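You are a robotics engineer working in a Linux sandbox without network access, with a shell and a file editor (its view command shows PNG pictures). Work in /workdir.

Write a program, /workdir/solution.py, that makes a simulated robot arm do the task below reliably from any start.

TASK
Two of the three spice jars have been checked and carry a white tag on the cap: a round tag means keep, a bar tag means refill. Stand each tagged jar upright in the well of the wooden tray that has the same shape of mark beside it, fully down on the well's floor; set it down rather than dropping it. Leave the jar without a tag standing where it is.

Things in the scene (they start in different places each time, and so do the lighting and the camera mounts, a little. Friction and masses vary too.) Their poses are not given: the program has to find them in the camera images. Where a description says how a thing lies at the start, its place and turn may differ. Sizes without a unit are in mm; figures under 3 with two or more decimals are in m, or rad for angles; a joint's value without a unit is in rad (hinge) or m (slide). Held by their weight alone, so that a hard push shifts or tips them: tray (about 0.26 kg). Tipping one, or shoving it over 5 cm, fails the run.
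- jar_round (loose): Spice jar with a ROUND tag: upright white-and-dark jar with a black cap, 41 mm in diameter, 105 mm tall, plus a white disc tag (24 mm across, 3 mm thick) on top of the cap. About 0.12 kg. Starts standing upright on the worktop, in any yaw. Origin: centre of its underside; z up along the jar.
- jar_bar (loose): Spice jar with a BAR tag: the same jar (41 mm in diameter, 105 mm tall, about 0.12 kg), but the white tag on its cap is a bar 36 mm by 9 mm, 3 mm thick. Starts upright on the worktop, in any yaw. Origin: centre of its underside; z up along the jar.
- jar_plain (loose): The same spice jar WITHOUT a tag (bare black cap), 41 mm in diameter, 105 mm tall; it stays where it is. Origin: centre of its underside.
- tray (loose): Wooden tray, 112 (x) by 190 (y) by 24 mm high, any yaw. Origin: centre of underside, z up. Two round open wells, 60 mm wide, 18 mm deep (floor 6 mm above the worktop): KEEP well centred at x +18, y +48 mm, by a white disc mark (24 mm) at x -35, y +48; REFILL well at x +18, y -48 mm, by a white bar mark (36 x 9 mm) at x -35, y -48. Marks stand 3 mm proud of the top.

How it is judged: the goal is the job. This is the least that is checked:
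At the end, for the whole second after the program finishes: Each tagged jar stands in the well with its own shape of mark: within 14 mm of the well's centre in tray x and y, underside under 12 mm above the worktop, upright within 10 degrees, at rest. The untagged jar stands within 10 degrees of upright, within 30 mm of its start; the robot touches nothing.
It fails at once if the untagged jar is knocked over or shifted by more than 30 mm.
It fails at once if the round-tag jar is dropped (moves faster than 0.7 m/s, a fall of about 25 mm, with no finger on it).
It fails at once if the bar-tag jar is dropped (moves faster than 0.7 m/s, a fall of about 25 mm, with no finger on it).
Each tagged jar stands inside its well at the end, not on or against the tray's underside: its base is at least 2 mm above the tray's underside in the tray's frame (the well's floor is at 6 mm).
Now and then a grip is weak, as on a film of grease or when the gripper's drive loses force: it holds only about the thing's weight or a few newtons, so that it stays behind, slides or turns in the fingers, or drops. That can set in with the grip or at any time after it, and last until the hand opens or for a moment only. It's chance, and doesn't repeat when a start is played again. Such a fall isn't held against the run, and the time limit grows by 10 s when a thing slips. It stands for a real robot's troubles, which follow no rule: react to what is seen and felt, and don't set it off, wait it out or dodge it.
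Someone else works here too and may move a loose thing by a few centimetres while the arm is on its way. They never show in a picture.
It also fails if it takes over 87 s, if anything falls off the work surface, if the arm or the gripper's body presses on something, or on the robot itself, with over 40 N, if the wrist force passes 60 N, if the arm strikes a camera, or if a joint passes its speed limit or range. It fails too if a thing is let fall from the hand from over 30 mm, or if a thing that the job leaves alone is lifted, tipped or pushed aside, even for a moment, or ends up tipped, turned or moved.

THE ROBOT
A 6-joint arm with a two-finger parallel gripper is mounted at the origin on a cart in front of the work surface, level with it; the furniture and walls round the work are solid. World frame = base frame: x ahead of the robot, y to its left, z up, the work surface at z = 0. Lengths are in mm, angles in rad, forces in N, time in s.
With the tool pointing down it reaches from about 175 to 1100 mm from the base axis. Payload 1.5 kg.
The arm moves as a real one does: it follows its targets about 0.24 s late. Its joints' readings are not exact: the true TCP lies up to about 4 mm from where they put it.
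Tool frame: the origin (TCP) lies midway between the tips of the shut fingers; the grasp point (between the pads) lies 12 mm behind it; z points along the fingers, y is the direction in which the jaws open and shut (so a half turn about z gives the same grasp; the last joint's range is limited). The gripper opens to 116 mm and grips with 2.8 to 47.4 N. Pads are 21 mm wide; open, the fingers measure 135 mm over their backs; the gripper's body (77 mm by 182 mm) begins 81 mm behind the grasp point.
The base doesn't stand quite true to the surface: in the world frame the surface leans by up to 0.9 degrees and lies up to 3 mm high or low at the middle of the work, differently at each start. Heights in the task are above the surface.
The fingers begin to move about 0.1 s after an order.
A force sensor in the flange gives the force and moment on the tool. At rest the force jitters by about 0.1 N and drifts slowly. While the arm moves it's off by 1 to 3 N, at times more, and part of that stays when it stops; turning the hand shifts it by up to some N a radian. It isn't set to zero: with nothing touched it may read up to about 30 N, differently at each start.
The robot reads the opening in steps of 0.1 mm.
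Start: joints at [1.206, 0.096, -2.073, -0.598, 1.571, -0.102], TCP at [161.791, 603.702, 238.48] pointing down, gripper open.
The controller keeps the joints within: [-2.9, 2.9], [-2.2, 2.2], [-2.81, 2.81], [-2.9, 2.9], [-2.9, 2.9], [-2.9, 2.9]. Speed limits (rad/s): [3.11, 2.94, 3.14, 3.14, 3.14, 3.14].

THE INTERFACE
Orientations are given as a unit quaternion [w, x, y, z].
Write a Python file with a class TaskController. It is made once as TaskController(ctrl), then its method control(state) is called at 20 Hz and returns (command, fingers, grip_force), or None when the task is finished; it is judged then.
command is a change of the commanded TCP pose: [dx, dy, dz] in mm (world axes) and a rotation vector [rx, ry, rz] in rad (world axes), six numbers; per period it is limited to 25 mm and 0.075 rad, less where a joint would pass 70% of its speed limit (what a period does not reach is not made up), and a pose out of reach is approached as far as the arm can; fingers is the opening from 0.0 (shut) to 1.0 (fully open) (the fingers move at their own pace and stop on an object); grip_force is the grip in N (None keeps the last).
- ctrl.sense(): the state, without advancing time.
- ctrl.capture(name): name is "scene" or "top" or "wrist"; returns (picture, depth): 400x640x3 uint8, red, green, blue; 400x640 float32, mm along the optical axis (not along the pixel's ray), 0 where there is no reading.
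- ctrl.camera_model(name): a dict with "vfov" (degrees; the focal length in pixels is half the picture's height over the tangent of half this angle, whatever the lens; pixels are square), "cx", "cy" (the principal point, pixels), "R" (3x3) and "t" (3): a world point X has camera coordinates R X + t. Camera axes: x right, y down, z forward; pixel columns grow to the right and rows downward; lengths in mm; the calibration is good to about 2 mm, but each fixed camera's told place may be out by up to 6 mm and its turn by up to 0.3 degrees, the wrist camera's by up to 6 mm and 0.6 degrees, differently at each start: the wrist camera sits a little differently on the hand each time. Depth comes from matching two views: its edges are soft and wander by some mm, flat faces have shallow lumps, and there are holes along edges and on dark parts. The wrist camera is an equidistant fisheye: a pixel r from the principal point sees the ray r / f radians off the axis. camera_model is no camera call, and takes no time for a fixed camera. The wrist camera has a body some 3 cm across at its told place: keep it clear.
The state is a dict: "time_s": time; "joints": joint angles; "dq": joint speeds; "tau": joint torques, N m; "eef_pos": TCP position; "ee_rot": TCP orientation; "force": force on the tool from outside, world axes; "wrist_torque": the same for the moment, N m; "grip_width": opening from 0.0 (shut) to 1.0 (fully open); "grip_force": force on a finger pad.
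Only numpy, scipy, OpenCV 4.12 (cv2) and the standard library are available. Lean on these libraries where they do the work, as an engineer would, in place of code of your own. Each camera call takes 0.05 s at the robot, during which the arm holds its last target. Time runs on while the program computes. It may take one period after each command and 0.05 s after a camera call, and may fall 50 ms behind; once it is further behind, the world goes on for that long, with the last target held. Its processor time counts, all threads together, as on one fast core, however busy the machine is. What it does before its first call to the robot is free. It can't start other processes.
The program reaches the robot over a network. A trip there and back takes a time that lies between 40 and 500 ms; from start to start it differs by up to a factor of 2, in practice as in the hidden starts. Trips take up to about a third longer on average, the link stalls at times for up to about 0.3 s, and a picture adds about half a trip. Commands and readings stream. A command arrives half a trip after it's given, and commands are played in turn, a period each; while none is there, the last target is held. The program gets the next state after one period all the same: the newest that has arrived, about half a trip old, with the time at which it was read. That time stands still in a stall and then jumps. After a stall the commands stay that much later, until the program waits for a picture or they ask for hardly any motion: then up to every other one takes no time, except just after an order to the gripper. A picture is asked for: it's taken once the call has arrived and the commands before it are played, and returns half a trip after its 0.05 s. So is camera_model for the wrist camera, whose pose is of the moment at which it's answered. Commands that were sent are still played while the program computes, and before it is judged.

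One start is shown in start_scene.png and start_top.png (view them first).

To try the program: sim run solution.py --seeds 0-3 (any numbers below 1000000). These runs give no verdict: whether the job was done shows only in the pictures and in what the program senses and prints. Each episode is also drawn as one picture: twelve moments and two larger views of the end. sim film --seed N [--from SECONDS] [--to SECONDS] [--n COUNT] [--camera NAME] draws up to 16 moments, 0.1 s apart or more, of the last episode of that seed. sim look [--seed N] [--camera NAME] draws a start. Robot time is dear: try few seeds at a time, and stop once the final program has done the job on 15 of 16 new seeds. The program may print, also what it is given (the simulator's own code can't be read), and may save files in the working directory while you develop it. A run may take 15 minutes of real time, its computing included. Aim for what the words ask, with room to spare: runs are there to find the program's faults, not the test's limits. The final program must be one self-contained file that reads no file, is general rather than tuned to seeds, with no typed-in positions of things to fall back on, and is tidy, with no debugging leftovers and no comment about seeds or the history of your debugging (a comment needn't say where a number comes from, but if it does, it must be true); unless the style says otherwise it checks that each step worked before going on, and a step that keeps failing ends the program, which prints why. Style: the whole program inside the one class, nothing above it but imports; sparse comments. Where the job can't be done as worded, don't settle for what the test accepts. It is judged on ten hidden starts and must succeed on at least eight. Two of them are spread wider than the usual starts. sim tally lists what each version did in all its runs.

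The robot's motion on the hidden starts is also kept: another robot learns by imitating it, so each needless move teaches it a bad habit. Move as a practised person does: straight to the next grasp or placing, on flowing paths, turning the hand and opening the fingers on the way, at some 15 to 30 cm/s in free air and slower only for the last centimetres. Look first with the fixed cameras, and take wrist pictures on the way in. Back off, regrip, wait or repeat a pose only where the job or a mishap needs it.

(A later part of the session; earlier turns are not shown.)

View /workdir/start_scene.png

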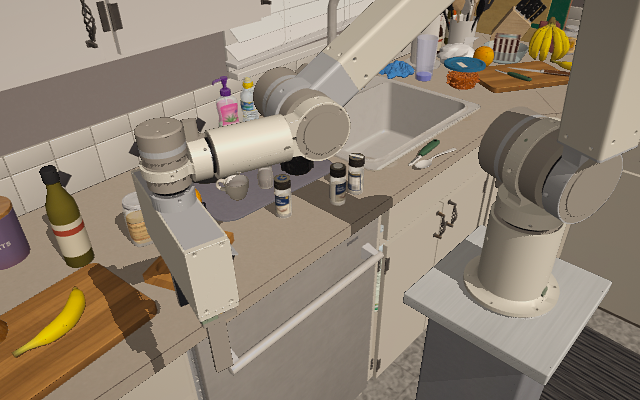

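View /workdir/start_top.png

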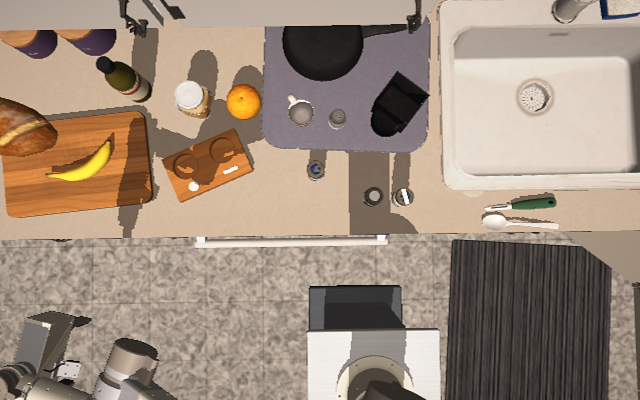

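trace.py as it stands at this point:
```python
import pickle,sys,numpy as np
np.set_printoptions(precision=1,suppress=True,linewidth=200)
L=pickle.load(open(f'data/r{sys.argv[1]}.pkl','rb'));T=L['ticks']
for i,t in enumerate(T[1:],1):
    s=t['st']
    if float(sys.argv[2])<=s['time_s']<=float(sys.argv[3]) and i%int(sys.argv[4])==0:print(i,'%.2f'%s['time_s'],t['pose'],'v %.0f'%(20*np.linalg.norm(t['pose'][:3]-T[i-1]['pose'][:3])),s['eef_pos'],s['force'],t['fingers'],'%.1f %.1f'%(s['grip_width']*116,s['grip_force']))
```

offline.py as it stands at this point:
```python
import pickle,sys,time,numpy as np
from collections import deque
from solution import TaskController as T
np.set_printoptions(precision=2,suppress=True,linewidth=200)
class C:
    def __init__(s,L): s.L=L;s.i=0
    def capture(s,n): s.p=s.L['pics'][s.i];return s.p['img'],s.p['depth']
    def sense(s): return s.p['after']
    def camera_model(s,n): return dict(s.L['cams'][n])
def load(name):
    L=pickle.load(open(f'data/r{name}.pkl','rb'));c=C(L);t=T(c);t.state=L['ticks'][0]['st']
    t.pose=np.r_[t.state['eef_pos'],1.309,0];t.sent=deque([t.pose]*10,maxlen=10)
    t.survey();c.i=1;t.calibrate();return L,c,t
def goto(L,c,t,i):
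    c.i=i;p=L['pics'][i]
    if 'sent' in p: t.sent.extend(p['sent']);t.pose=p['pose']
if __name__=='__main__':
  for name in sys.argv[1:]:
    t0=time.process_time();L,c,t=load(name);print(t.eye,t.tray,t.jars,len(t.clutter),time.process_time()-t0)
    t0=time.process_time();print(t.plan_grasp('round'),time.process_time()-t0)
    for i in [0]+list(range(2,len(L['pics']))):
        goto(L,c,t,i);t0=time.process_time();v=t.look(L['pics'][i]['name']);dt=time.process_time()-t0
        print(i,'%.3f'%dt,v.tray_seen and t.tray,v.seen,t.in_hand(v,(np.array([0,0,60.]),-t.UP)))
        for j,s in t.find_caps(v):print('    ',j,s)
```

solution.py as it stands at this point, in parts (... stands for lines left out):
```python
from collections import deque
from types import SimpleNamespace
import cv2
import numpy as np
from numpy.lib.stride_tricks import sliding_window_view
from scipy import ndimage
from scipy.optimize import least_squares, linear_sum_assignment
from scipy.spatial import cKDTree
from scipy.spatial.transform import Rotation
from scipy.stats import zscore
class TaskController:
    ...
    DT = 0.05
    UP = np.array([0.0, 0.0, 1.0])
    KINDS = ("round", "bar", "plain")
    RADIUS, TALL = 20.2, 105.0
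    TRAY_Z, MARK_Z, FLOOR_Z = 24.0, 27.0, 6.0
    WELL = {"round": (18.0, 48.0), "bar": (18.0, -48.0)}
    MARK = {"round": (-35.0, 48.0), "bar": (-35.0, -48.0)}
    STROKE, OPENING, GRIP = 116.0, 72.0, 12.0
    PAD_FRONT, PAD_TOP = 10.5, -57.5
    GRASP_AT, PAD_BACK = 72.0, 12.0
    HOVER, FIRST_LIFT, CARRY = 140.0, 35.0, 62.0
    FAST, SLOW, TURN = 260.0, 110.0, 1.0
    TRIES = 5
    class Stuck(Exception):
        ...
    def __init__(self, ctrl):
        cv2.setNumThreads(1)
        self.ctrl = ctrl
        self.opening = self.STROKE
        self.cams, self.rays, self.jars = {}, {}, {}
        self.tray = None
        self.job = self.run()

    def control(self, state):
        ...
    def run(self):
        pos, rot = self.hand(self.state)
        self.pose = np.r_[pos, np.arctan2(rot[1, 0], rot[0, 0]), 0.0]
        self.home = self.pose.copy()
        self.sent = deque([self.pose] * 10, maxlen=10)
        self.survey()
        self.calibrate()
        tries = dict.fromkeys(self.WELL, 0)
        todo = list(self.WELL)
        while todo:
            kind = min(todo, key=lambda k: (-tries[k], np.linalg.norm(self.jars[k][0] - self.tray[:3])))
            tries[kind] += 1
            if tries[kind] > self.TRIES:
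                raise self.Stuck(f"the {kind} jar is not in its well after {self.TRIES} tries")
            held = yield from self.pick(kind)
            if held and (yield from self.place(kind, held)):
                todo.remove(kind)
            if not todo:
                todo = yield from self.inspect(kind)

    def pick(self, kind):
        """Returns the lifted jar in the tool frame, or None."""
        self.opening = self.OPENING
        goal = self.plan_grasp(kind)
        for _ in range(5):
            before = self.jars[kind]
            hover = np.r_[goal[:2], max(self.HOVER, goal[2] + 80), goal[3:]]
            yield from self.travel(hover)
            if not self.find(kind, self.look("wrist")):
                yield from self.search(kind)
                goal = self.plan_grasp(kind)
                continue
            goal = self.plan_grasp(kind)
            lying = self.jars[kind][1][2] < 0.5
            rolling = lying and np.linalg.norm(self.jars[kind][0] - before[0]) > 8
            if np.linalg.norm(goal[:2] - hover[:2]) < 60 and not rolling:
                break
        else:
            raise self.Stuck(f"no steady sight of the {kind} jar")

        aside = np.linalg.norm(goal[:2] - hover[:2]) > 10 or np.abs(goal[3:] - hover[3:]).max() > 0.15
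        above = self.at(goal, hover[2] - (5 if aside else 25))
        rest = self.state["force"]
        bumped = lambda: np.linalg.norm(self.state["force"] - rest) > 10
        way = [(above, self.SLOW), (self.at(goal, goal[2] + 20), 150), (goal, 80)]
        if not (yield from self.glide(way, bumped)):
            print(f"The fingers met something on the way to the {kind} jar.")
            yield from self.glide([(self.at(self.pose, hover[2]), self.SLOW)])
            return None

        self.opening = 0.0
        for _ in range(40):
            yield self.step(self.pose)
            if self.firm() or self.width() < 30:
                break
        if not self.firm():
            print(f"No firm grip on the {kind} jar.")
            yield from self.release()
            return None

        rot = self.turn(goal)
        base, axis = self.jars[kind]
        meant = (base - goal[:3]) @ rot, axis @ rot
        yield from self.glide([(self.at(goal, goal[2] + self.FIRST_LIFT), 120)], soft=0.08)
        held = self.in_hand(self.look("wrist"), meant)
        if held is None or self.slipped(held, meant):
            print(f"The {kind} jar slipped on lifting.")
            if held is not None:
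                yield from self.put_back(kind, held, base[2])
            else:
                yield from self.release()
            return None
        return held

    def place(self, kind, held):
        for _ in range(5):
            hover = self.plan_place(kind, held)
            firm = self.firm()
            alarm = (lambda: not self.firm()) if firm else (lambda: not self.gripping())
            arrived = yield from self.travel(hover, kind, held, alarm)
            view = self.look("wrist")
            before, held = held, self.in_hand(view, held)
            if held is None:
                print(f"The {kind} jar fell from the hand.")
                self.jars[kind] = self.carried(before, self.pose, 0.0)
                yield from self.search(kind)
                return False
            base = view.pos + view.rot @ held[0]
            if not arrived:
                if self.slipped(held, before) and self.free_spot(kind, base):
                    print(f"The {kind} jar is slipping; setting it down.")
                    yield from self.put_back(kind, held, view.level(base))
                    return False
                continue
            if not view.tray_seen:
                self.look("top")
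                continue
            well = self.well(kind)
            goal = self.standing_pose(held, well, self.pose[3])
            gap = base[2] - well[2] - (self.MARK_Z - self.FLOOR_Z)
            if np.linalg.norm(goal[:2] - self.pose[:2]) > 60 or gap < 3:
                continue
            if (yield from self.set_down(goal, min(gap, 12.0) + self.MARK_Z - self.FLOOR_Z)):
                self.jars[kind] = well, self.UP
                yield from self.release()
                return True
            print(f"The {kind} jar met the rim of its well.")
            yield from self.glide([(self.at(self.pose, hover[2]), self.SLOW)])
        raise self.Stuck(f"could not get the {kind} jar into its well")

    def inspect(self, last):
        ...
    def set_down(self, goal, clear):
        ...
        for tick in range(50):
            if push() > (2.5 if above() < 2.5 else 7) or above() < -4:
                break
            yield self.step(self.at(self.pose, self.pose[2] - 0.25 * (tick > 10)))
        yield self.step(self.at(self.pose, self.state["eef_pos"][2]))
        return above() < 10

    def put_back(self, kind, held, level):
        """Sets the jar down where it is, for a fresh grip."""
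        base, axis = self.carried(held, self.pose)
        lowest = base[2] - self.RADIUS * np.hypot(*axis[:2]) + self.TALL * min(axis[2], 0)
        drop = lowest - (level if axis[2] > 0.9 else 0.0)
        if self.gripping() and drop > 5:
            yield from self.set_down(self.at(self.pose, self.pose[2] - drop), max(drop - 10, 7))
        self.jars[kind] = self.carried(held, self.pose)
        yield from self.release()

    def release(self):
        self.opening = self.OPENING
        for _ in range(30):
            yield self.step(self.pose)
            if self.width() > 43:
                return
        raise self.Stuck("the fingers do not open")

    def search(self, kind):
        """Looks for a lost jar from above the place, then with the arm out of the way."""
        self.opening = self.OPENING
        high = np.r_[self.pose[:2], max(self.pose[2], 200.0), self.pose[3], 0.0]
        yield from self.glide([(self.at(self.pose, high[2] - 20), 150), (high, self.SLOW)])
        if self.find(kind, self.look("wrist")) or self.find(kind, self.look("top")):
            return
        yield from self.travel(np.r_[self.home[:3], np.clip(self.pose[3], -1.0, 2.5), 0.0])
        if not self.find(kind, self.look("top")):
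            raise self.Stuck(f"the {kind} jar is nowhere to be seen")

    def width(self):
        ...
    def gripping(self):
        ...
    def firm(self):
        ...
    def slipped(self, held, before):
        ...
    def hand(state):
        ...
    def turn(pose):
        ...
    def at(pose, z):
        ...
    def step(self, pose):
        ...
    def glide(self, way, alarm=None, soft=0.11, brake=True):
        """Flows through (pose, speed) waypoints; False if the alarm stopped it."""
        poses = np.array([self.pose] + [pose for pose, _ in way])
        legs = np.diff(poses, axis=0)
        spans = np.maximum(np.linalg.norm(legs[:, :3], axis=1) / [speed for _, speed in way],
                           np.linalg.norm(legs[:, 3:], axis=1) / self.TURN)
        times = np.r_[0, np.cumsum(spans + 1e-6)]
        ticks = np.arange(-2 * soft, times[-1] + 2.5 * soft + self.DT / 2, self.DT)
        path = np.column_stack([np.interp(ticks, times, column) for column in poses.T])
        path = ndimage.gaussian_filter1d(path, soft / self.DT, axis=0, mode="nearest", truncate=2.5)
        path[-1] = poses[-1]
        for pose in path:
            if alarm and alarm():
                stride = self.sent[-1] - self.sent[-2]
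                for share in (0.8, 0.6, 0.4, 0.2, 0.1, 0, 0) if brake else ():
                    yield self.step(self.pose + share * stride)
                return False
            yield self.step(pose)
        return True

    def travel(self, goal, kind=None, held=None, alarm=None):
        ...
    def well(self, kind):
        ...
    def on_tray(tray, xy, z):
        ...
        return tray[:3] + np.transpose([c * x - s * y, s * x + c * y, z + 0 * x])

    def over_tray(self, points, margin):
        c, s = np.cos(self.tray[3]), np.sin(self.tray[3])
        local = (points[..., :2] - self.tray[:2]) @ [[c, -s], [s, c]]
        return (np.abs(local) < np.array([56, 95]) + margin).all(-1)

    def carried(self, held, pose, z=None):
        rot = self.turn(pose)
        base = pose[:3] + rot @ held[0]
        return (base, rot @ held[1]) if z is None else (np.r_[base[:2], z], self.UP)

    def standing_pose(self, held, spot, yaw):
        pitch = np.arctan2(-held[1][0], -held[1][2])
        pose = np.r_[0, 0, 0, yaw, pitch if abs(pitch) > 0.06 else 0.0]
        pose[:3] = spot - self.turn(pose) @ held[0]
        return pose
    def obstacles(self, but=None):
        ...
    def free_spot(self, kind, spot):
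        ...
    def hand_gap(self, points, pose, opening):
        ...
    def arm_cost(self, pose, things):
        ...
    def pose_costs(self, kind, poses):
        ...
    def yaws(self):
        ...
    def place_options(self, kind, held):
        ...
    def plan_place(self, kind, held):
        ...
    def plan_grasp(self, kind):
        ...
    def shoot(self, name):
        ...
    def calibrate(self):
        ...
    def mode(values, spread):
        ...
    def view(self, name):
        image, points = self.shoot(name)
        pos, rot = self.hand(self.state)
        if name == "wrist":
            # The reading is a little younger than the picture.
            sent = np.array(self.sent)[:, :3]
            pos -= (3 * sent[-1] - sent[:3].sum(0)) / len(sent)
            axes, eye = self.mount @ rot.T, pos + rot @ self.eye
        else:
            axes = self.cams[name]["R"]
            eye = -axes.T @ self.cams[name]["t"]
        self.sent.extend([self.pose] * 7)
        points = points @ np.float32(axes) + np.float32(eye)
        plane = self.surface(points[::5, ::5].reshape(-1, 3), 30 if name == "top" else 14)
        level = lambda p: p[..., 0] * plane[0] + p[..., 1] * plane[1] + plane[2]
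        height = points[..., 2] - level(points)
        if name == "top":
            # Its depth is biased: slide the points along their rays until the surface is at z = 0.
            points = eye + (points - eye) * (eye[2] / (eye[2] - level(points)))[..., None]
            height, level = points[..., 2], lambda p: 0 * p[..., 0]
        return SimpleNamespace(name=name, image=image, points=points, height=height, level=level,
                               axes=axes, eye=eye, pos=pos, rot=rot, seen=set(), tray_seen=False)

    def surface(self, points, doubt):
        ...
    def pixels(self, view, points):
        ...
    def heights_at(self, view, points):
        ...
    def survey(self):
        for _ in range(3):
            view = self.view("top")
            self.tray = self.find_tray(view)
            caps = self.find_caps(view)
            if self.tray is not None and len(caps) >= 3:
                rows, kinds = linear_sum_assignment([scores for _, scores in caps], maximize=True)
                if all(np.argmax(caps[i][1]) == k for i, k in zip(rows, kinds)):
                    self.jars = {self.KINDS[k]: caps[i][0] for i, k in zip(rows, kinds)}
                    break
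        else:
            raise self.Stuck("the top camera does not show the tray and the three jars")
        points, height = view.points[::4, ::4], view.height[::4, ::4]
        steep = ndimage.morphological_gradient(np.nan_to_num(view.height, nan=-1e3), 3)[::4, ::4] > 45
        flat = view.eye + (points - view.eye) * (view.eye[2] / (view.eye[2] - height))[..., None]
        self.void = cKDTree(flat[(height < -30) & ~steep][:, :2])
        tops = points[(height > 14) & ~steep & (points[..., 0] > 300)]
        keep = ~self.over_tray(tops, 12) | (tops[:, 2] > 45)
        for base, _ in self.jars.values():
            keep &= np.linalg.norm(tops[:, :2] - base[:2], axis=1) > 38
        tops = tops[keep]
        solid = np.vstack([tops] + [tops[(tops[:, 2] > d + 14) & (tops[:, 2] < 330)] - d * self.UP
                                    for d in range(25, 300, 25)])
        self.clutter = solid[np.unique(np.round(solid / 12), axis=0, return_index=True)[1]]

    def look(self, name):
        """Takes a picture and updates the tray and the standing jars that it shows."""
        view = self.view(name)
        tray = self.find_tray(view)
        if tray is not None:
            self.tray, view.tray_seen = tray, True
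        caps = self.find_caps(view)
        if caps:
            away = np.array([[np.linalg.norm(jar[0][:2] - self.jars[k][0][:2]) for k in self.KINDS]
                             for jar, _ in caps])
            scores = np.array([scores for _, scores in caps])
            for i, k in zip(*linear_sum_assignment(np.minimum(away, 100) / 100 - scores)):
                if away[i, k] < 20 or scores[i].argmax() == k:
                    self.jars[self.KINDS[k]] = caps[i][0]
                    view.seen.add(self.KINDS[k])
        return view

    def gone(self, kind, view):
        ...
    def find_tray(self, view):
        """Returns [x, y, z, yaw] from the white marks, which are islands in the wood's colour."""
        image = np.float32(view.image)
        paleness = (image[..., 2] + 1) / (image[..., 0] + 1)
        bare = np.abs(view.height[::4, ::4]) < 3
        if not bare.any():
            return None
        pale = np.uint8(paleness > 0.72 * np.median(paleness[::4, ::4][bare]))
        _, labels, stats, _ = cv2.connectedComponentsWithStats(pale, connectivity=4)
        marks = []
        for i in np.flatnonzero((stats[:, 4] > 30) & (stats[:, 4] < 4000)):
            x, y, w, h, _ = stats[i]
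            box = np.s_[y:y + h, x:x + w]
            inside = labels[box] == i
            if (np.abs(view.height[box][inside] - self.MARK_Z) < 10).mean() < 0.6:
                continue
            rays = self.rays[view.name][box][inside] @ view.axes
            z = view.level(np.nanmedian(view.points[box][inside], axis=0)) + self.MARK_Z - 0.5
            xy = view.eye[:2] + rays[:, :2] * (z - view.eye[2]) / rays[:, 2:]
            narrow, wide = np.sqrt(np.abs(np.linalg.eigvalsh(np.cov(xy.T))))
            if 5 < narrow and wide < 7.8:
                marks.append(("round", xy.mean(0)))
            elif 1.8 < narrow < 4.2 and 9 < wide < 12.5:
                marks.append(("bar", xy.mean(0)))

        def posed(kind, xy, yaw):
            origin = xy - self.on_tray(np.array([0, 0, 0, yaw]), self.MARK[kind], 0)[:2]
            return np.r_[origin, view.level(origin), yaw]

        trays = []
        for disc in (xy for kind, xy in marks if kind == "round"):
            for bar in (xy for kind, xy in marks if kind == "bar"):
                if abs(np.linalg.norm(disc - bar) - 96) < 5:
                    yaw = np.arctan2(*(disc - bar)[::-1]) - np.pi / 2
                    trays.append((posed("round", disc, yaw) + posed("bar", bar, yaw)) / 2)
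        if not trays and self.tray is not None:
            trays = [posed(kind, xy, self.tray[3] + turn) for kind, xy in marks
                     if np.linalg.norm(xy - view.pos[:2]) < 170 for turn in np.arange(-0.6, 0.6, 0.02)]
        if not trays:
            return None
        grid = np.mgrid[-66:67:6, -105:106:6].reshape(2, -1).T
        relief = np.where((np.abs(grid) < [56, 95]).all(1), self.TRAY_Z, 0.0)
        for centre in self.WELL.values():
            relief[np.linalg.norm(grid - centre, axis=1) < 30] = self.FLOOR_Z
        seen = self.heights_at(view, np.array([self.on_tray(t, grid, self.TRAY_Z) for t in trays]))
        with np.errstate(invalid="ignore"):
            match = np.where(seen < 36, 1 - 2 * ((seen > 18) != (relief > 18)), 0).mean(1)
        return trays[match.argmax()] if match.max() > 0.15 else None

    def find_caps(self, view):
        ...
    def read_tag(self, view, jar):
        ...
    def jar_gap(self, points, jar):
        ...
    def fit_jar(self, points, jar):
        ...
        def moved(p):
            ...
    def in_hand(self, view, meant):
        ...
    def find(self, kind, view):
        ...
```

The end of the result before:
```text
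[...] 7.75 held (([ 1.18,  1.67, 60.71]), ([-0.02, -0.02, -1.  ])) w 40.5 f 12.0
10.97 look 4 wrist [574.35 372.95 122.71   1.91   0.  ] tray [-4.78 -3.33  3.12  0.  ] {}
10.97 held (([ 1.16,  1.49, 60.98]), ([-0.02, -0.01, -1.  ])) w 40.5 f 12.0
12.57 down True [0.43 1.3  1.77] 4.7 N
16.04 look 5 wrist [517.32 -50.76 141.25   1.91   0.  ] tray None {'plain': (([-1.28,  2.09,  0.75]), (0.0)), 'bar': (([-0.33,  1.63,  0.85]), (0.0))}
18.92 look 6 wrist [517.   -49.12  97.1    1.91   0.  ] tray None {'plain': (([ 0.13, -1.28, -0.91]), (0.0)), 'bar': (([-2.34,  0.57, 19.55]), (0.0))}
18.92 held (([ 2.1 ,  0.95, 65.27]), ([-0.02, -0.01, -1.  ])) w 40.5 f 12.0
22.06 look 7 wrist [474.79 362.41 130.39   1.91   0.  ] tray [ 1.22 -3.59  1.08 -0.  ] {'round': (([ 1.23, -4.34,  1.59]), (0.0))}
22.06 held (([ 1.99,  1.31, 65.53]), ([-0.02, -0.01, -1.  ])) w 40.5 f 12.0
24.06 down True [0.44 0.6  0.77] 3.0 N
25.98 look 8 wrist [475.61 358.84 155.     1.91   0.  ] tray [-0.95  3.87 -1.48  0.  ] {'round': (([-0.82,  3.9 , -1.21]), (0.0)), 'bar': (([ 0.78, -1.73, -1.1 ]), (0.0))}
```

```bash
cd /workdir; export OMP_NUM_THREADS=1 OPENBLAS_NUM_THREADS=1; python3 - <<'E'
from offline import *
import re
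for name in re.findall(r'log (\S+)',open('out.txt').read()):
    L,c,t=load(name)
    print(name,[np.round(p['after']['eef_pos'][:2]-p['pose'][:2],1).tolist() for p in L['pics'][2:] if 112<p['pose'][2]<150])
    c.i=0;v=t.view('top')
    for j,s in t.find_caps(v):print('    ',j[0],s)
E
python3 trace.py 1354_4578 20.5 22.6 1
```

```text
1254_4850 [[-0.6, 1.6], [0.1, -2.1], [-0.5, 2.8], [0.8, -1.8]]
     [ 484.41 -131.27   -1.26] [0.92 0.37 0.55]
     [477.5  -26.5   -1.49] [0.18 0.15 0.55]
     [432.75  60.05  -0.78] [0.31 0.86 0.55]
1252_4705 [[-1.3, 2.5], [0.4, -2.1], [0.3, 3.0], [-1.5, -2.1]]
     [474.94 127.55  -2.99] [0.24 0.18 0.55]
     [459.52  43.02  -1.89] [0.91 0.36 0.55]
     [ 439.59 -101.22    2.43] [0.33 0.86 0.55]
975_4659 [[-4.8, 1.9], [-1.0, -0.2], [-1.4, -2.6], [1.4, 4.1], [0.4, -2.3]]
     [ 530.28 -128.19   -3.12] [0.36 0.28 0.55]
     [488.84 -49.78   0.07] [0.92 0.35 0.55]
     [432.94 185.02   0.63] [0.44 0.87 0.55]
1022_4590 [[-2.4, 1.8], [-0.9, 0.7], [-1.2, -2.0], [0.1, 2.4], [0.1, -2.1]]
     [844.05 791.13  -1.83] [0.44 0.45 0.55]
     [ 492.42 -107.17   -0.81] [0.32 0.18 0.55]
     [449.89 207.36  -0.58] [0.93 0.37 0.55]
     [436.74 -43.62  -2.58] [0.41 0.87 0.55]
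1215_4735 [[-1.3, 2.5], [-0.0, -1.2], [0.4, 2.3], [0.3, -1.9]]
     [ 482.69 -130.75   -2.92] [0.32 0.18 0.55]
     [484.67  49.29  -3.47] [0.41 0.88 0.55]
     [469.16 -24.03   1.42] [0.91 0.35 0.55]
1301_4763 [[-0.9, 2.4], [0.1, -2.4], [-0.3, 2.8], [0.9, -3.1]]
     [ 531.86 -116.76   -0.64] [0.92 0.36 0.55]
     [460.16 -66.74  -1.41] [0.48 0.87 0.55]
     [438.56 133.23   1.15] [0.26 0.17 0.55]
1117_4631 [[-1.2, 1.8], [-0.0, -1.3], [0.6, 2.7], [-0.5, -1.6]]
     [ 462.29 -153.32   -1.16] [0.19 0.21 0.55]
     [449.84 160.07   1.53] [0.29 0.87 0.55]
     [430.56 -42.55   0.1 ] [0.92 0.35 0.55]
1159_4857 [[-1.3, 2.5], [-0.3, -2.0], [-0.5, 2.5], [-0.8, 0.6], [-1.4, -1.4]]
     [645.74 835.73 -10.62] [0.23 0.31 0.55]
     [519.14  88.23   0.7 ] [0.24 0.15 0.55]
     [464.34 -52.05   1.1 ] [0.41 0.86 0.55]
     [454.39  23.78   1.45] [0.93 0.37 0.55]
1016_4748 [[-1.9, 2.6], [-0.5, 0.8], [-0.6, 0.1], [0.1, -2.4], [0.1, 3.1], [-1.9, -2.4]]
     [521.92  24.89  -0.58] [0.26 0.16 0.55]
     [480.95 129.91   0.21] [0.46 0.86 0.55]
     [471.36 -48.86   2.05] [0.92 0.37 0.55]
1354_4578 [[-1.2, 2.5], [-1.1, -1.2], [0.2, 2.7], [0.4, -0.3]]
     [521.05 -44.55   0.05] [0.44 0.92 0.55]
     [456.78  77.68  -0.36] [0.06 0.15 0.55]
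     [446.88 -17.95   2.64] [0.93 0.34 0.55]
361 20.52 [497.3 246.3 130.4   1.9   0. ] v 259 [519.8 127.6 135.7] [-2.7 39.7 10.4] 0.0 40.5 12.0
362 20.57 [494.9 258.8 130.4   1.9   0. ] v 256 [517.9 140.4 135.8] [-3.5 40.1  9.6] 0.0 40.5 12.0
363 20.62 [492.6 271.1 130.4   1.9   0. ] v 250 [516.  153.3 135.7] [-3.2 39.8 10.7] 0.0 40.5 12.0
364 20.67 [490.3 282.9 130.4   1.9   0. ] v 240 [513.9 166.1 135.7] [-3.7 39.8  9.9] 0.0 40.5 12.0
365 20.71 [488.2 293.9 130.4   1.9   0. ] v 225 [512.1 176.8 135.7] [-3.3 38.8 10.7] 0.0 40.5 12.0
366 20.77 [486.2 304.1 130.4   1.9   0. ] v 208 [509.5 191.8 135.7] [-4.3 38.8 10.8] 0.0 40.5 12.0
367 20.81 [484.4 313.4 130.4   1.9   0. ] v 188 [507.6 202.5 135.7] [-4.  40.3  9.9] 0.0 40.5 12.0
368 20.87 [482.7 321.7 130.4   1.9   0. ] v 169 [504.9 217.4 135.8] [-3.1 40.6 10.5] 0.0 40.5 12.0
369 20.92 [481.3 329.  130.4   1.9   0. ] v 151 [502.6 230.1 135.8] [-2.6 40.  10.3] 0.0 40.5 12.0
370 20.97 [480.  335.7 130.4   1.9   0. ] v 135 [500.2 242.7 135.8] [-3.2 40.5 10.6] 0.0 40.5 12.0
371 21.02 [478.8 341.6 130.4   1.9   0. ] v 121 [497.8 255.  135.8] [-3.  39.6 10.4] 0.0 40.5 12.0
372 21.07 [477.8 346.9 130.4   1.9   0. ] v 109 [495.4 267.1 135.9] [-3.  40.9 10.3] 0.0 40.5 12.0
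373 21.11 [476.9 351.6 130.4   1.9   0. ] v 96 [493.5 276.7 135.9] [-3.7 40.  11.3] 0.0 40.5 12.0
374 21.17 [476.1 355.5 130.4   1.9   0. ] v 79 [491.  289.5 135.9] [-4.2 40.9 10.6] 0.0 40.5 12.0
375 21.21 [475.6 358.4 130.4   1.9   0. ] v 60 [489.2 298.1 135.9] [-2.8 40.6 10.2] 0.0 40.5 12.0
376 21.27 [475.2 360.4 130.4   1.9   0. ] v 40 [486.9 309.2 136. ] [-2.6 40.5  9.9] 0.0 40.5 12.0
377 21.32 [474.9 361.6 130.4   1.9   0. ] v 23 [485.1 317.8 136. ] [-3.3 40.7 10.4] 0.0 40.5 12.0
378 21.37 [474.8 362.1 130.4   1.9   0. ] v 11 [483.5 325.5 135.7] [-4.4 39.8 11.1] 0.0 40.5 12.0
379 21.42 [474.8 362.3 130.4   1.9   0. ] v 4 [482.  332.4 135.1] [-3.8 39.8 10.6] 0.0 40.5 12.0
380 21.46 [474.8 362.4 130.4   1.9   0. ] v 1 [480.8 337.5 134.4] [-3.8 40.6 10. ] 0.0 40.5 12.0
381 21.51 [474.8 362.4 130.3   1.9   0. ] v 1 [479.6 342.9 133.6] [-4.  39.7 10. ] 0.0 40.5 12.0
382 22.10 [474.8 362.4 130.2   1.9   0. ] v 4 [475.2 362.2 131.2] [-3.5 39.9 10.8] 0.0 40.5 12.0
383 22.16 [474.8 362.3 129.7   1.9   0. ] v 10 [475.1 362.4 131.2] [-3.4 39.9 10.6] 0.0 40.5 12.0
384 22.21 [474.9 362.1 128.6   1.9   0. ] v 21 [475.1 362.5 131.2] [-3.5 40.  10.8] 0.0 40.5 12.0
385 22.25 [474.9 361.8 126.8   1.9   0. ] v 37 [475.1 362.5 131.2] [-3.5 40.  10.8] 0.0 40.5 12.0
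386 22.31 [475.  361.4 124.    1.9   0. ] v 56 [475.1 362.6 131.2] [-3.6 40.1 10.8] 0.0 40.5 12.0
387 22.36 [475.1 360.8 120.4   1.9   0. ] v 73 [475.  362.7 131.2] [-3.3 40.  10.8] 0.0 40.5 12.0
388 22.41 [475.3 360.3 116.2   1.9   0. ] v 85 [475.  362.7 131.2] [-3.5 39.9 10.8] 0.0 40.5 12.0
389 22.46 [475.4 359.8 111.6   1.9   0. ] v 91 [475.  362.7 131.1] [-3.5 39.8 11. ] 0.0 40.5 12.0
390 22.51 [475.5 359.4 107.1   1.9   0. ] v 91 [474.9 362.7 130.8] [-3.7 40.  11.3] 0.0 40.5 12.0
391 22.56 [475.6 359.1 102.7   1.9   0. ] v 88 [474.8 362.6 130.3] [-3.7 40.2 11. ] 0.0 40.5 12.0
```

```bash
cd /workdir; python3 - <<'E'
s=open('solution.py').read()
def R(a,b):
    global s
    assert s.count(a)==1,a
    s=s.replace(a,b)
R("self.sent = deque([self.pose] * 10, maxlen=10)","self.sent = deque([self.pose] * 20, maxlen=20)")
R("""            # The reading is a little younger than the picture.
            sent = np.array(self.sent)[:, :3]
            pos -= (3 * sent[-1] - sent[:3].sum(0)) / len(sent)
""","""            # At the picture the arm trails its target by more than the later reading shows.
            trail = np.average(list(self.sent)[:-2], axis=0, weights=0.72 ** np.arange(17, -1, -1))[:3]
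            lag = max(self.pose[:2] - trail[:2], 1.3 * (self.pose[:2] - pos[:2]), key=np.linalg.norm)
            pos = np.r_[self.pose[:2] - lag, pos[2] - 0.5 * (self.pose[2] - trail[2])]
""")
R("""                rows, kinds = linear_sum_assignment([scores for _, scores in caps], maximize=True)
""","""                costs = [np.linalg.norm(jar[0] - self.tray[:3]) / 5000 - scores for jar, scores in caps]
                nearby = np.median([jar[0] for jar, scores in caps if scores.argmax() < 2] or [self.tray[:3]], 0)
                costs = [np.linalg.norm(jar[0] - nearby) / 2000 - scores for jar, scores in caps]
                rows, kinds = linear_sum_assignment(costs)
""")
R("""                costs = [np.linalg.norm(jar[0] - self.tray[:3]) / 5000 - scores for jar, scores in caps]
                nearby = np.median([jar[0] for jar, scores in caps if scores.argmax() < 2] or [self.tray[:3]], 0)
                costs = [np.linalg.norm(jar[0] - nearby) / 2000 - scores for jar, scores in caps]
""","""                tagged = max(caps, key=lambda cap: cap[1].max())[0][0]
                costs = [np.linalg.norm(jar[0] - tagged) / 2000 - scores for jar, scores in caps]
""")
R("""                if away[i, k] < 20 or scores[i].argmax() == k:
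""","""                reach = 90 if self.KINDS[k] == "plain" else 400
                if away[i, k] < (reach if scores[i].argmax() == k else 20):
""")
R("""        return trays[match.argmax()] if match.max() > 0.15 else None
""","""        best = match.argmax()
        if match[best] < 0.15:
            return None
        rise = seen[best, relief > 18] - self.TRAY_Z
        return trays[best] + [0, 0, np.median(rise[np.abs(rise) < 6]) if view.name == "wrist" else 0, 0]
""")
a=s.index("    def pick(self, kind):");b=s.index("        self.opening = 0.0\n")
s=s[:a]+'''    def approach(self, kind):
        """Brings the hand over the jar for a close look; returns the grasp pose."""
        goal = self.plan_grasp(kind)
        for _ in range(6):
            before = self.jars[kind]
            yield from self.travel(self.at(goal, max(self.HOVER, goal[2] + 80)))
            found = self.find(kind, self.look("wrist"))
            if not found:
                yield from self.search(kind)
            goal = self.plan_grasp(kind)
            base, axis = self.jars[kind]
            rolling = axis[2] < 0.5 and np.linalg.norm(np.cross(base - before[0], axis)[2]) > 8
            if found and not rolling and np.linalg.norm(goal[:2] - self.pose[:2]) < 60:
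                return goal
        raise self.Stuck(f"no steady sight of the {kind} jar")

    def pick(self, kind):
        """Returns the lifted jar in the tool frame, or None."""
        self.opening = self.OPENING
        if self.astride:
            goal = self.at(self.pose, self.jars[kind][0][2] + self.GRASP_AT - self.PAD_BACK)
            way = [(goal, 80)]
        else:
            goal = yield from self.approach(kind)
            change = goal - self.pose
            aside = np.linalg.norm(change[:2]) > 10 or np.abs(change[3:]).max() > 0.15
            way = [(self.at(goal, self.pose[2] - (5 if aside else 25)), self.SLOW),
                   (self.at(goal, goal[2] + 20), 150), (goal, 80)]
        self.astride = False
        rest = self.state["force"]
        if not (yield from self.glide(way, lambda: np.linalg.norm(self.state["force"] - rest) > 10, brake=False)):
            print(f"The fingers met something on the way to the {kind} jar.")
            yield from self.glide([(self.at(self.pose, goal[2] + 80), self.SLOW)])
            return None

'''+s[b:]
R("""            if held is not None:
                yield from self.put_back(kind, held, base[2])
            else:
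                yield from self.release()
""","""            if held is not None:
                yield from self.put_back(kind, held, self.lowest((base, axis)))
            else:
                self.jars[kind] = base, axis
                yield from self.release()
""")
a=s.index("    def put_back(");b=s.index("    def release(")
s=s[:a]+'''    def put_back(self, kind, held, level):
        """Sets the jar down where it is, for a fresh grip."""
        drop = self.lowest(self.carried(held, self.pose)) - level
        if self.gripping() and drop > 2:
            yield from self.glide([(self.at(self.pose, self.pose[2] - drop), 80)], soft=0.08)
        base, axis = self.carried(held, self.pose)
        centred = np.linalg.norm(base[:2] - self.pose[:2]) < 6
        self.astride = self.gripping() and centred and axis[2] > np.cos(0.08) and self.pose[4] == 0
        self.jars[kind] = base, axis
        yield from self.release()

    def lowest(self, jar):
        base, axis = jar
        return base[2] - self.RADIUS * np.hypot(*axis[:2]) + self.TALL * min(axis[2], 0)

'''+s[b:]
R("        self.tray = None\n","        self.tray = None\n        self.astride = False\n")
open('solution.py','w').write(s)
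E
sed -i 's/\*10,maxlen=10/*20,maxlen=20/' offline.py
cat > inject_drop.py <<'E'

_B2=TaskController
class TaskController(_B2):
    done=False
    def travel(s,goal,kind=None,held=None,alarm=None):
        g=super().travel(goal,kind,held,alarm); i=0
        while True:
            try: c=next(g)
            except StopIteration as e: return e.value
            i+=1
            if held and not s.done and i==14: s.opening=46; s.done=True; print('INJECT',s.state['time_s'])
            yield c
E
cat solution.py hook.py inject_drop.py > dev.py; sim run dev.py --seeds 0-1 | tee out.txt;  for k in $(grep -o 'log .*' out.txt | cut -c5-); do echo $k; sed 's/array//g;s/np.float64//g' data/r$k.txt; done
```

```text
seed 0: ran (35.58 s, 0.24 s of it while the program computed)
  peaks (forces smoothed over 0.04 s; joint_speed as a share of its limit): {'wrist_N': 8.87, 'joint_speed': 0.19}
  printed:
    INJECT 7.95
    The round jar fell from the hand.
    final {'round': array([ 0.86, -2.58, -0.29]), 'bar': array([0.21, 1.29, 1.61])}
    Both tagged jars stand in their wells.
    log 1302_4846
seed 1: ran (33.32 s, 0.11 s of it while the program computed)
  peaks (forces smoothed over 0.04 s; joint_speed as a share of its limit): {'wrist_N': 11.03, 'joint_speed': 0.2}
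  printed:
    INJECT 7.8583
    The bar jar fell from the hand.
    final {'round': array([0.8 , 0.86, 1.19]), 'bar': array([0.31, 1.01, 0.45])}
    Both tagged jars stand in their wells.
    log 1225_4490
seed 0 drawn, picture: /workdir/pics/film_20_0.png
seed 1 drawn, picture: /workdir/pics/film_20_1.png
2 run
1302_4846
0.69 eye [  74.73    5.89 -177.72] tray [477.23 396.2    0.    -3.04] {'plain': ([537.52, 107.56,  -0.21]), 'round': ([460.61, 129.54,   0.95]), 'bar': ([448.21, -86.25,  -1.21])}
4.25 look 2 wrist [460.61 129.54 140.95   0.56   0.  ] tray [-5.92 -3.03  7.01  0.01] {'round': (([-5.16, -4.8 ,  4.27]), (0.0)), 'plain': (([-2.75, -1.11,  4.  ]), (0.0))}
7.22 look 3 wrist [455.45 124.74 100.22   0.56   0.  ] tray [ 1.11  0.19  3.76 -0.  ] {'round': (([-1.4 , -0.54, 27.83]), (0.0)), 'plain': (([0.85, 0.1 , 3.92]), (0.0))}
7.22 held (([ 0.76, -2.4 , 60.66]), ([-0.01,  0.03, -1.  ])) w 40.5 f 12.0
9.03 look 4 wrist [458.93 281.82 133.43   0.56   0.  ] tray [-4.16 -0.77 -6.35 -0.  ] {'plain': (([-4.41, -1.94, -6.52]), (0.0))}
9.03 held None w 46.0 f 0.0
10.49 look 5 wrist [458.93 281.82 200.     0.56   0.  ] tray [1.61 1.43 2.47 0.  ] {'plain': (([2.11, 1.61, 2.45]), (0.0))}
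10.49 find round False (([458.3 , 284.26,   0.  ]), ([0., 0., 1.]))
10.83 look 6 top [458.93 281.82 200.     0.56   0.  ] tray None {'round': (([  -7.55, -121.52,    1.3 ]), (0.0)), 'plain': (([ 6.31,  1.17, -4.94]), (0.0)), 'bar': (([-2.15,  1.39, -0.01]), (0.0))}
12.53 look 7 wrist [450.74 162.74 141.3    0.56   0.  ] tray [-0.39 -0.54 -1.36 -0.  ] {'round': (([-2.86, -1.85,  2.74]), (0.0)), 'plain': (([-6.64, -0.76,  3.73]), (0.0))}
15.52 look 8 wrist [447.89 160.89  99.04   0.56   0.  ] tray [ 3.09  0.17  5.04 -0.  ] {'round': (([-0.94, -0.35, 29.52]), (0.0)), 'plain': (([2.64, 0.05, 4.95]), (0.0))}
15.52 held (([ 1.27, -1.68, 59.22]), ([-0.01,  0.02, -1.  ])) w 40.5 f 12.0
17.60 look 9 wrist [459.52 341.93 131.78   0.56   0.  ] tray [-1.99 -0.47 -3.81  0.  ] {'plain': (([-1.97, -2.04, -4.37]), (0.0))}
17.60 held (([ 1.25, -1.9 , 59.2 ]), ([-0.01,  0.02, -1.  ])) w 40.5 f 12.0
19.28 down True [0.55 0.67 1.56] 3.7 N
22.87 look 10 wrist [446.07 -84.86 140.     0.56   0.  ] tray None {'bar': (([ 1.98, -2.21,  5.07]), (0.0))}
26.07 look 11 wrist [448.04 -87.07  98.85   0.56   0.  ] tray None {'bar': (([-2.86,  0.09, 27.87]), (0.0))}
26.07 held (([-1.11, -0.73, 61.29]), ([-0.01,  0.01, -1.  ])) w 40.5 f 12.0
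30.54 look 12 wrist [448.94 438.98 130.04   0.56   0.  ] tray [ 1.43  2.01 -0.15  0.  ] {'round': (([ 1.44, -1.45,  0.75]), (0.0)), 'plain': (([ 1.02,  0.94, -0.52]), (0.0))}
30.54 held (([-0.82, -0.62, 61.35]), ([-0.01,  0.01, -1.  ])) w 40.5 f 12.0
32.14 down True [0.83 0.97 2.39] 7.5 N
34.18 look 13 wrist [450.03 440.91 155.     0.56   0.  ] tray [-0.86 -0.88  1.19 -0.  ] {'plain': (([ 0.72, -1.88,  1.63]), (0.0)), 'bar': (([-0.64,  0.42,  2.8 ]), (0.0))}
1225_4490
0.52 eye [  73.64   11.81 -178.1 ] tray [502.51 340.12   0.    -3.47] {'round': ([489.25, -57.85,  -0.66]), 'bar': ([451.42,  24.25,  -0.32]), 'plain': ([416.82, -77.35,  -0.29])}
4.28 look 2 wrist [451.42  24.25 140.     0.71   0.  ] tray None {'bar': (([ 2.2 , -8.78,  3.26]), (0.0)), 'round': (([ 2.87, -9.84,  3.78]), (0.0))}
7.15 look 3 wrist [453.62  15.48  97.93   0.71   0.  ] tray None {'bar': (([-2.45,  0.23, 26.41]), (0.0)), 'round': (([0.24, 0.62, 2.35]), (0.0))}
7.15 held (([-0.91, -0.11, 61.66]), ([ 0.01,  0.  , -1.  ])) w 40.5 f 12.0
8.82 look 4 wrist [473.71 173.11 123.66   0.71   0.  ] tray [  0.92 -10.51  -0.69   0.  ] {}
8.82 held None w 46.0 f 0.0
10.24 look 5 wrist [473.71 173.11 200.     0.71   0.  ] tray [1.55 1.07 2.09 0.  ] {}
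10.24 find bar False (([472.95, 172.6 ,   0.  ]), ([0., 0., 1.]))
10.53 look 6 top [473.71 173.11 200.     0.71   0.  ] tray [-2.47  9.45 -1.4  -0.  ] {'bar': (([-14.39, -99.16,  -1.47]), (0.0)), 'round': (([-4.41, 11.74, -7.74]), (0.0)), 'plain': (([ 0.46,  0.69, -0.57]), (0.0))}
12.05 look 7 wrist [458.55  73.44 140.     0.71   0.  ] tray None {'bar': (([ 3.52, -8.7 ,  4.15]), (0.0))}
14.92 look 8 wrist [462.07  64.74  97.68   0.71   0.  ] tray None {'bar': (([-2.03,  0.76, 27.1 ]), (0.0))}
14.92 held (([-0.36,  0.55, 61.24]), ([ 0.  , -0.01, -1.  ])) w 40.5 f 12.0
17.38 look 9 wrist [500.74 392.   123.24   0.71   0.  ] tray [ 3.73 -7.85  2.16  0.  ] {}
17.38 held (([-0.67,  0.02, 61.36]), ([ 0.01,  0.  , -1.  ])) w 40.5 f 12.0
19.38 down True [0.46 0.64 0.79] 3.6 N
22.89 look 10 wrist [487.95 -55.33 140.     0.71   0.  ] tray None {'round': (([  2.61, -10.99,   5.6 ]), (0.0)), 'plain': (([ 3.89, -8.73,  4.32]), (0.0))}
25.76 look 11 wrist [490.56 -66.32  98.34   0.71   0.  ] tray None {'round': (([-3.33,  1.05, 26.06]), (0.0))}
25.76 held (([-1.16,  0.49, 61.87]), ([ 0.01, -0.01, -1.  ])) w 40.5 f 12.0
28.43 look 12 wrist [474.46 293.62 126.03   0.71   0.  ] tray [-0.46 -1.01 -1.19 -0.  ] {'bar': (([-0.3 , -0.11, -0.47]), (0.0))}
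28.43 held (([-1.23,  0.08, 61.61]), ([ 0.01,  0.  , -1.  ])) w 40.5 f 12.0
29.98 down True [0.69 1.65 2.56] 9.9 N
31.93 look 13 wrist [474.3  292.36 155.     0.71   0.  ] tray [0.21 0.81 0.93 0.  ] {'bar': (([0.35, 0.93, 0.66]), (0.0)), 'round': (([1.04, 1.65, 2.12]), (0.0))}
```

```bash
cd /workdir; python3 - <<'E'
s=open('solution.py').read()
def R(a,b):
    global s
    assert s.count(a)==1,a
    s=s.replace(a,b)
R("pos[2] - 0.5 * (self.pose[2] - trail[2])]","pos[2] - (self.pose[2] - trail[2])]")
R("""                self.jars[kind] = self.carried(before, self.pose, 0.0)
""","""                spot = self.pose if arrived else self.alarm_at
                self.jars[kind] = np.r_[spot[:2], 0.0], self.UP
""")
R("""            if alarm and alarm():
""","""            if alarm and alarm():
                self.alarm_at = self.state["eef_pos"]
""")
R("""    def carried(self, held, pose, z=None):
        rot = self.turn(pose)
        base = pose[:3] + rot @ held[0]
        return (base, rot @ held[1]) if z is None else (np.r_[base[:2], z], self.UP)
""","""    def carried(self, held, pose):
        rot = self.turn(pose)
        return pose[:3] + rot @ held[0], rot @ held[1]
""")
R("""        high = np.r_[self.pose[:2], max(self.pose[2], 200.0), self.pose[3], 0.0]
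        yield from self.glide([(self.at(self.pose, high[2] - 20), 150), (high, self.SLOW)])
""","""        yield from self.travel(np.r_[self.jars[kind][0][:2], self.HOVER + 50, self.pose[3], 0.0])
""")
R("""                self.look("top")
                continue
""","""                yield from self.glide([(self.at(self.pose, self.pose[2] + 60), self.SLOW)])
                if not self.look("wrist").tray_seen:
                    self.look("top")
                continue
""")
R("""        if tray is not None:
            self.tray, view.tray_seen = tray, True
""","""        doubt = 20 if name == "top" else 0
        view.tray_seen = tray is not None
        if view.tray_seen and np.linalg.norm(tray[:2] - self.tray[:2]) >= doubt:
            self.tray = tray
""")
R("""                    self.jars[self.KINDS[k]] = caps[i][0]
                    view.seen.add(self.KINDS[k])
""","""                    view.seen.add(self.KINDS[k])
                    if away[i, k] >= doubt:
                        self.jars[self.KINDS[k]] = caps[i][0]
""")
open('solution.py','w').write(s)
E
cat > inject_tilt.py <<'E'

_B2=TaskController
class TaskController(_B2):
    done=False
    def travel(s,goal,kind=None,held=None,alarm=None):
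        if held and not s.done:
            s.done=True
            rng=np.random.default_rng(int(abs(s.tray[0])*100))
            best=None
            for _ in range(200):
                p=s.pose.copy();p[3]+=rng.uniform(-1,1);p[4]=rng.choice([-.6,.6]);p[0]=rng.uniform(450,530);p[1]+=rng.uniform(-30,120);p[2]=72
                b,a=s.carried(held,p);b=b*[1,1,0];d=np.r_[a[:2]/np.linalg.norm(a[:2]),0]
                o=s.obstacles(kind)
                c=min(np.linalg.norm(o[:,:2]-(b+d*k)[:2],axis=1).min() for k in (-20,30,80,130))
                if c>50 and (b+d*110)[0]>430 and b[0]>420 and s.pose_costs(kind,[p])[0]==0: best=p;break
            if best is not None:
                q=s.at(best,130);q[4]=0
                yield from super().travel(q,kind,held)
                yield from s.glide([(s.at(best,110),100),(best,80)])
                for _ in range(8): yield s.step(s.pose)
                s.opening=70; print('INJECT',s.state['time_s'],best)
                for _ in range(20): yield s.step(s.pose)
                s.alarm_at=s.state['eef_pos']
                return False
        return (yield from super().travel(goal,kind,held,alarm))
E
cat > inj.sh <<'E'
cd /workdir; cat solution.py hook.py $1 > dev.py; sim run dev.py --seeds $2 | tee out.txt;  for k in $(grep -o 'log .*' out.txt | cut -c5-); do echo $k; sed 's/array//g;s/np.float64//g' data/r$k.txt | cut -c1-230; done
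E
bash inj.sh inject_tilt.py 0-2
```

```text
seed 0: ran (43.02 s, 0.17 s of it while the program computed)
  peaks (forces smoothed over 0.04 s; joint_speed as a share of its limit): {'wrist_N': 15.35, 'joint_speed': 0.41}
  printed:
    INJECT 10.6 [520.81 214.39  72.     0.46   0.6 ]
    The round jar fell from the hand.
    final {'round': array([-0.86, -1.58,  1.3 ]), 'bar': array([0.75, 0.45, 1.54])}
    Both tagged jars stand in their wells.
    log 1302_4846
seed 1: ran (38.78 s, 0.17 s of it while the program computed)
  peaks (forces smoothed over 0.04 s; joint_speed as a share of its limit): {'wrist_N': 10.37, 'joint_speed': 0.56}
  printed:
    INJECT 10.775 [506.47 128.28  72.     0.53  -0.6 ]
    The bar jar fell from the hand.
    final {'round': array([0.65, 0.62, 1.34]), 'bar': array([3.82, 3.74, 0.22])}
    Both tagged jars stand in their wells.
    log 1225_4490
seed 2: ran (47.75 s, 0.23 s of it while the program computed)
  peaks (forces smoothed over 0.04 s; joint_speed as a share of its limit): {'wrist_N': 14.97, 'joint_speed': 0.55}; upsets: ['jar_round was moved 19 mm at 35.4 s']
  printed:
    The bar jar slipped on lifting.
    The bar jar slipped on lifting.
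    INJECT 17.8333 [472.07 113.37  72.    -0.01   0.6 ]
    The bar jar fell from the hand.
    final {'round': array([-1.4 , -0.57,  0.72]), 'bar': array([-2.04,  0.48,  0.68])}
    Both tagged jars stand in their wells.
    log 1329_4645
seed 0 drawn, picture: /workdir/pics/film_23_0.png
seed 1 drawn, picture: /workdir/pics/film_23_1.png
seed 2 drawn, picture: /workdir/pics/film_23_2.png
3 run
1302_4846
0.69 eye [  74.73    5.89 -177.72] tray [477.23 396.2    0.    -3.04] {'plain': ([537.52, 107.56,  -0.21]), 'round': ([460.61, 129.54,   0.95]), 'bar': ([448.21, -86.25,  -1.21])}
4.25 look 2 wrist [460.61 129.54 140.95   0.56   0.  ] tray [-5.92 -3.02  7.59  0.01] {'round': (([-5.16, -4.8 ,  4.85]), (0.0)), 'plain': (([-2.75, -1.11,  4.57]), (0.0))}
7.22 look 3 wrist [455.45 124.74 100.8    0.56   0.  ] tray [ 1.26 -0.16 -0.65 -0.  ] {'round': (([-1.56,  0.01, 23.27]), (0.0)), 'plain': (([ 1.01,  0.24, -0.49]), (0.0))}
7.22 held (([ 0.91, -2.06, 61.49]), ([-0.01,  0.03, -1.  ])) w 40.5 f 12.0
11.99 look 4 wrist [520.81 214.39  72.     0.46   0.6 ] tray [-1.05  1.42  1.39  0.01] {}
11.99 held None w 70.0 f 0.0
14.32 look 5 wrist [521.1  214.88 190.     0.46   0.  ] tray [ 4.14  3.84  1.14 -0.01] {'plain': (([ 0.94,  2.32, -0.36]), (0.0))}
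14.32 find round True (([497.18, 204.56,  25.61]), ([0.89, 0.46, 0.03]))
16.22 look 6 wrist [548.42 231.23 140.     0.48   0.54] tray [-2.83 -2.5   0.3   0.  ] {'plain': (([-1.07, -1.32,  3.14]), (0.0))}
16.22 find round True (([494.9 , 203.48,  28.49]), ([ 0.89,  0.45, -0.  ]))
19.43 look 7 wrist [546.19 229.44  56.21   0.47   0.57] tray [-4.43 -0.6  -2.98  0.01] {}
19.43 held (([-54.06,   1.57,  30.03]), ([ 0.84, -0.03, -0.54])) w 40.5 f 12.0
23.43 look 8 wrist [452.64 347.55 130.49   2.27  -1.  ] tray [ 1.28 -1.82 -1.03  0.  ] {}
23.43 held (([-54.16,   1.48,  29.95]), ([ 0.84, -0.02, -0.54])) w 40.5 f 12.0
25.23 down True [0.77 1.15 2.55] 13.1 N
29.49 look 9 wrist [448.21 -86.25 140.     0.47   0.  ] tray None {'bar': (([-4.21, -0.96,  4.35]), (0.0)), 'plain': (([-1.47, -2.13, -2.63]), (0.0))}
32.54 look 10 wrist [444.   -87.21  98.14   0.47   0.  ] tray None {'bar': (([-0.2 ,  1.49, 24.08]), (0.0))}
32.54 held (([ 1.99, -0.82, 61.07]), ([-0.01,  0.01, -1.  ])) w 40.5 f 12.0
36.83 look 11 wrist [444.39 437.09 128.83   0.47   0.  ] tray [ 2.53  1.8   4.58 -0.02] {'plain': (([1.75, 0.02, 2.02]), (0.0)), 'round': (([0.54, 0.54, 5.02]), (0.0))}
36.83 held (([ 2.32, -1.08, 61.09]), ([-0.01,  0.01, -1.  ])) w 40.5 f 12.0
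39.53 down True [ 0.19  1.14 -1.39] 5.0 N
41.56 look 12 wrist [447.61 438.96 155.     0.47   0.  ] tray [-0.91 -0.76 -5.63 -0.  ] {'plain': (([-0.3 , -0.77, -5.47]), (0.0)), 'bar': (([-0.12, -0.3 , -4.09]), (0.0)), 'round': (([-0.75, -0.84, -4.77]), (0.0))}
1225_4490
0.57 eye [  73.45   11.76 -178.32] tray [502.51 340.12   0.    -3.47] {'round': ([489.25, -57.85,  -0.66]), 'bar': ([451.42,  24.25,  -0.32]), 'plain': ([416.82, -77.35,  -0.29])}
4.44 look 2 wrist [451.42  24.25 140.     0.71   0.  ] tray None {'bar': (([ 2.18, -8.77,  3.65]), (0.0)), 'round': (([  2.77, -10.06,   4.02]), (0.0))}
7.33 look 3 wrist [453.59  15.49  98.32   0.71   0.  ] tray None {'bar': (([-2.41,  0.66, 22.95]), (0.0)), 'round': (([-0.24,  0.67, -0.7 ]), (0.0))}
7.33 held (([-0.87, -0.17, 61.8 ]), ([ 0.,  0., -1.])) w 40.5 f 12.0
12.09 look 4 wrist [506.47 128.28  72.     0.53  -0.6 ] tray [  2.96 -10.73   1.6    0.  ] {}
12.09 held None w 70.0 f 0.0
14.35 look 5 wrist [506.81 128.75 190.     0.53   0.  ] tray [-4.03 -2.94 -2.29 -0.  ] {}
14.35 find bar True (([530.53, 142.29,  22.61]), ([-0.86, -0.51,  0.03]))
16.26 look 6 wrist [481.55 113.54 140.     0.53  -0.64] tray [2.71 3.49 4.56 0.  ] {}
16.26 find bar True (([532.29, 143.44,  24.93]), ([-0.87, -0.5 ,  0.  ]))
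19.42 look 7 wrist [482.36 114.81  53.08   0.52  -0.57] tray [ 0.39 -1.91 -4.91  0.  ] {}
19.42 held (([52.41, -0.41, 29.  ]), ([-0.84,  0.01, -0.54])) w 40.5 f 12.0
22.74 look 8 wrist [502.58 375.31 120.73   1.42   1.  ] tray [4.49 7.57 3.71 0.  ] {}
22.74 held (([53.46, -0.69, 29.6 ]), ([-0.84,  0.01, -0.54])) w 40.5 f 12.0
24.85 down True [0.84 0.95 0.9 ] 5.2 N
28.42 look 9 wrist [491.78 -67.25 142.66   0.97   0.  ] tray None {'plain': (([ 0.45, -9.04,  3.12]), (0.0)), 'round': (([-2.84, -2.18,  0.11]), (0.0))}
31.27 look 10 wrist [488.95 -69.43  97.77   0.97   0.  ] tray None {'round': (([-1.08,  3.53, 22.81]), (0.0))}
31.27 held (([ 1.79,  0.71, 60.9 ]), ([ 0.01, -0.01, -1.  ])) w 40.5 f 12.0
33.89 look 11 wrist [475.07 294.77 125.57   0.97   0.  ] tray [-3.61 -4.15 -1.32 -0.  ] {'bar': (([-0.53, -0.68, -1.03]), (0.0))}
33.89 held (([ 2.18,  0.96, 60.6 ]), ([ 0.  , -0.01, -1.  ])) w 40.5 f 12.0
35.44 down True [0.89 1.16 2.51] 8.7 N
37.40 look 12 wrist [470.97 290.49 155.     0.97   0.  ] tray [ 0.51  0.48 -1.84  0.  ] {'bar': (([ 1.28,  0.76, -1.9 ]), (0.0)), 'round': (([ 1.21,  1.06, -0.5 ]), (0.0))}
1329_4645
0.65 eye [  75.54    6.76 -180.22] tray [497.84 378.95   0.    -2.56] {'round': ([506.03, -98.34,  -0.63]), 'bar': ([481.44, 136.35,  -0.55]), 'plain': ([437.18,  15.3 ,  -0.69])}
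4.28 look 2 wrist [481.44 136.35 140.     0.86   0.  ] tray None {'bar': (([-4.24,  0.15,  3.17]), (0.0))}
7.25 look 3 wrist [477.19 136.49  97.62   0.86   0.  ] tray None {'bar': (([-2.64,  0.35, -1.41]), (0.0))}
7.25 held (([ 2.41,  1.43, 85.92]), ([-0.02, -0.01, -1.  ])) w 40.0 f 12.0
10.72 look 4 wrist [477.19 136.49  98.11   0.86   0.  ] tray None {'bar': (([-4.33,  0.56, -1.8 ]), (0.0))}
10.72 held (([ 3.15,  1.27, 86.47]), ([-0.02, -0.01, -1.  ])) w 40.0 f 9.0
14.18 look 5 wrist [477.19 136.49  98.01   0.86   0.  ] tray None {'bar': (([-5.09, -0.13, 22.85]), (0.0))}
14.18 held (([ 2.91,  1.38, 61.52]), ([-0.02, -0.02, -1.  ])) w 40.5 f 12.0
19.23 look 6 wrist [472.07 113.37  72.    -0.01   0.6 ] tray [-4.13 -6.56  2.08 -0.  ] {'round': (([-2.9 , -1.3 ,  2.89]), (0.0))}
19.23 held None w 70.0 f 0.0
21.55 look 7 wrist [473.06 113.87 190.    -0.01   0.  ] tray [ 6.93 -0.32  0.87 -0.01] {'round': (([ 2.51, -2.21,  1.53]), (0.0)), 'plain': (([-4.05, -5.65,  0.57]), (0.0))}
21.55 find bar True (([439.72, 113.31,  20.99]), ([ 1.  , -0.01,  0.03]))
23.57 look 8 wrist [496.52 112.72 140.    -0.01   0.64] tray [-4.81  0.11  1.47  0.  ] {'round': (([-0.17,  1.75,  1.2 ]), (0.0)), 'plain': (([-2.06,  1.32,  3.55]), (0.0))}
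23.57 find bar True (([438.77, 114.22,  24.76]), ([ 1.  , -0.01, -0.01]))
26.85 look 9 wrist [495.26 113.67  53.08  -0.01   0.68] tray None {'round': (([-3.35,  0.98, -4.26]), (0.0))}
26.85 held (([-51.13,  -0.18,  37.01]), ([ 0.78, -0.  , -0.63])) w 40.5 f 12.0
30.68 look 10 wrist [454.58 399.49 129.46  -1.51  -0.9 ] tray [-5.31  1.14 -0.75 -0.02] {'plain': (([-7.28, -1.86, -1.06]), (0.0))}
30.68 held (([-51.22,  -0.29,  36.8 ]), ([ 0.78, -0.  , -0.62])) w 40.5 f 12.0
32.28 down True [0.53 0.36 2.98] 16.6 N
36.38 look 11 wrist [502.12 -99.11 140.73   0.29   0.  ] tray None {'round': (([ 16.49, -12.62,  -1.92]), (0.0)), 'plain': (([ 5.74, -1.81, -4.08]), (0.0))}
39.54 look 12 wrist [ 518.62 -111.73   93.81    0.29    0.  ] tray None {'round': (([-2.35,  2.09, 24.58]), (0.0)), 'plain': (([-0.93,  4.62, -1.17]), (0.0))}
39.54 held (([ 2.65, -0.39, 59.24]), ([-0.01,  0.01, -1.  ])) w 40.5 f 12.0
42.54 look 13 wrist [498.18 321.92 124.9    0.29   0.  ] tray [2.14 0.13 0.27 0.01] {'bar': (([-0.47, -0.31,  0.71]), (0.0))}
42.54 held (([ 2.91,  0.25, 59.29]), ([-0.02, -0.01, -1.  ])) w 40.5 f 12.0
44.24 down True [0.79 0.98 1.67] 4.4 N
46.34 look 14 wrist [500.57 322.73 155.     0.29   0.  ] tray [ 0.17  0.4  -1.95  0.  ] {'round': (([-1.17, -0.15, -1.23]), (0.0)), 'bar': (([ 0.29,  0.72, -1.71]), (0.0))}
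```

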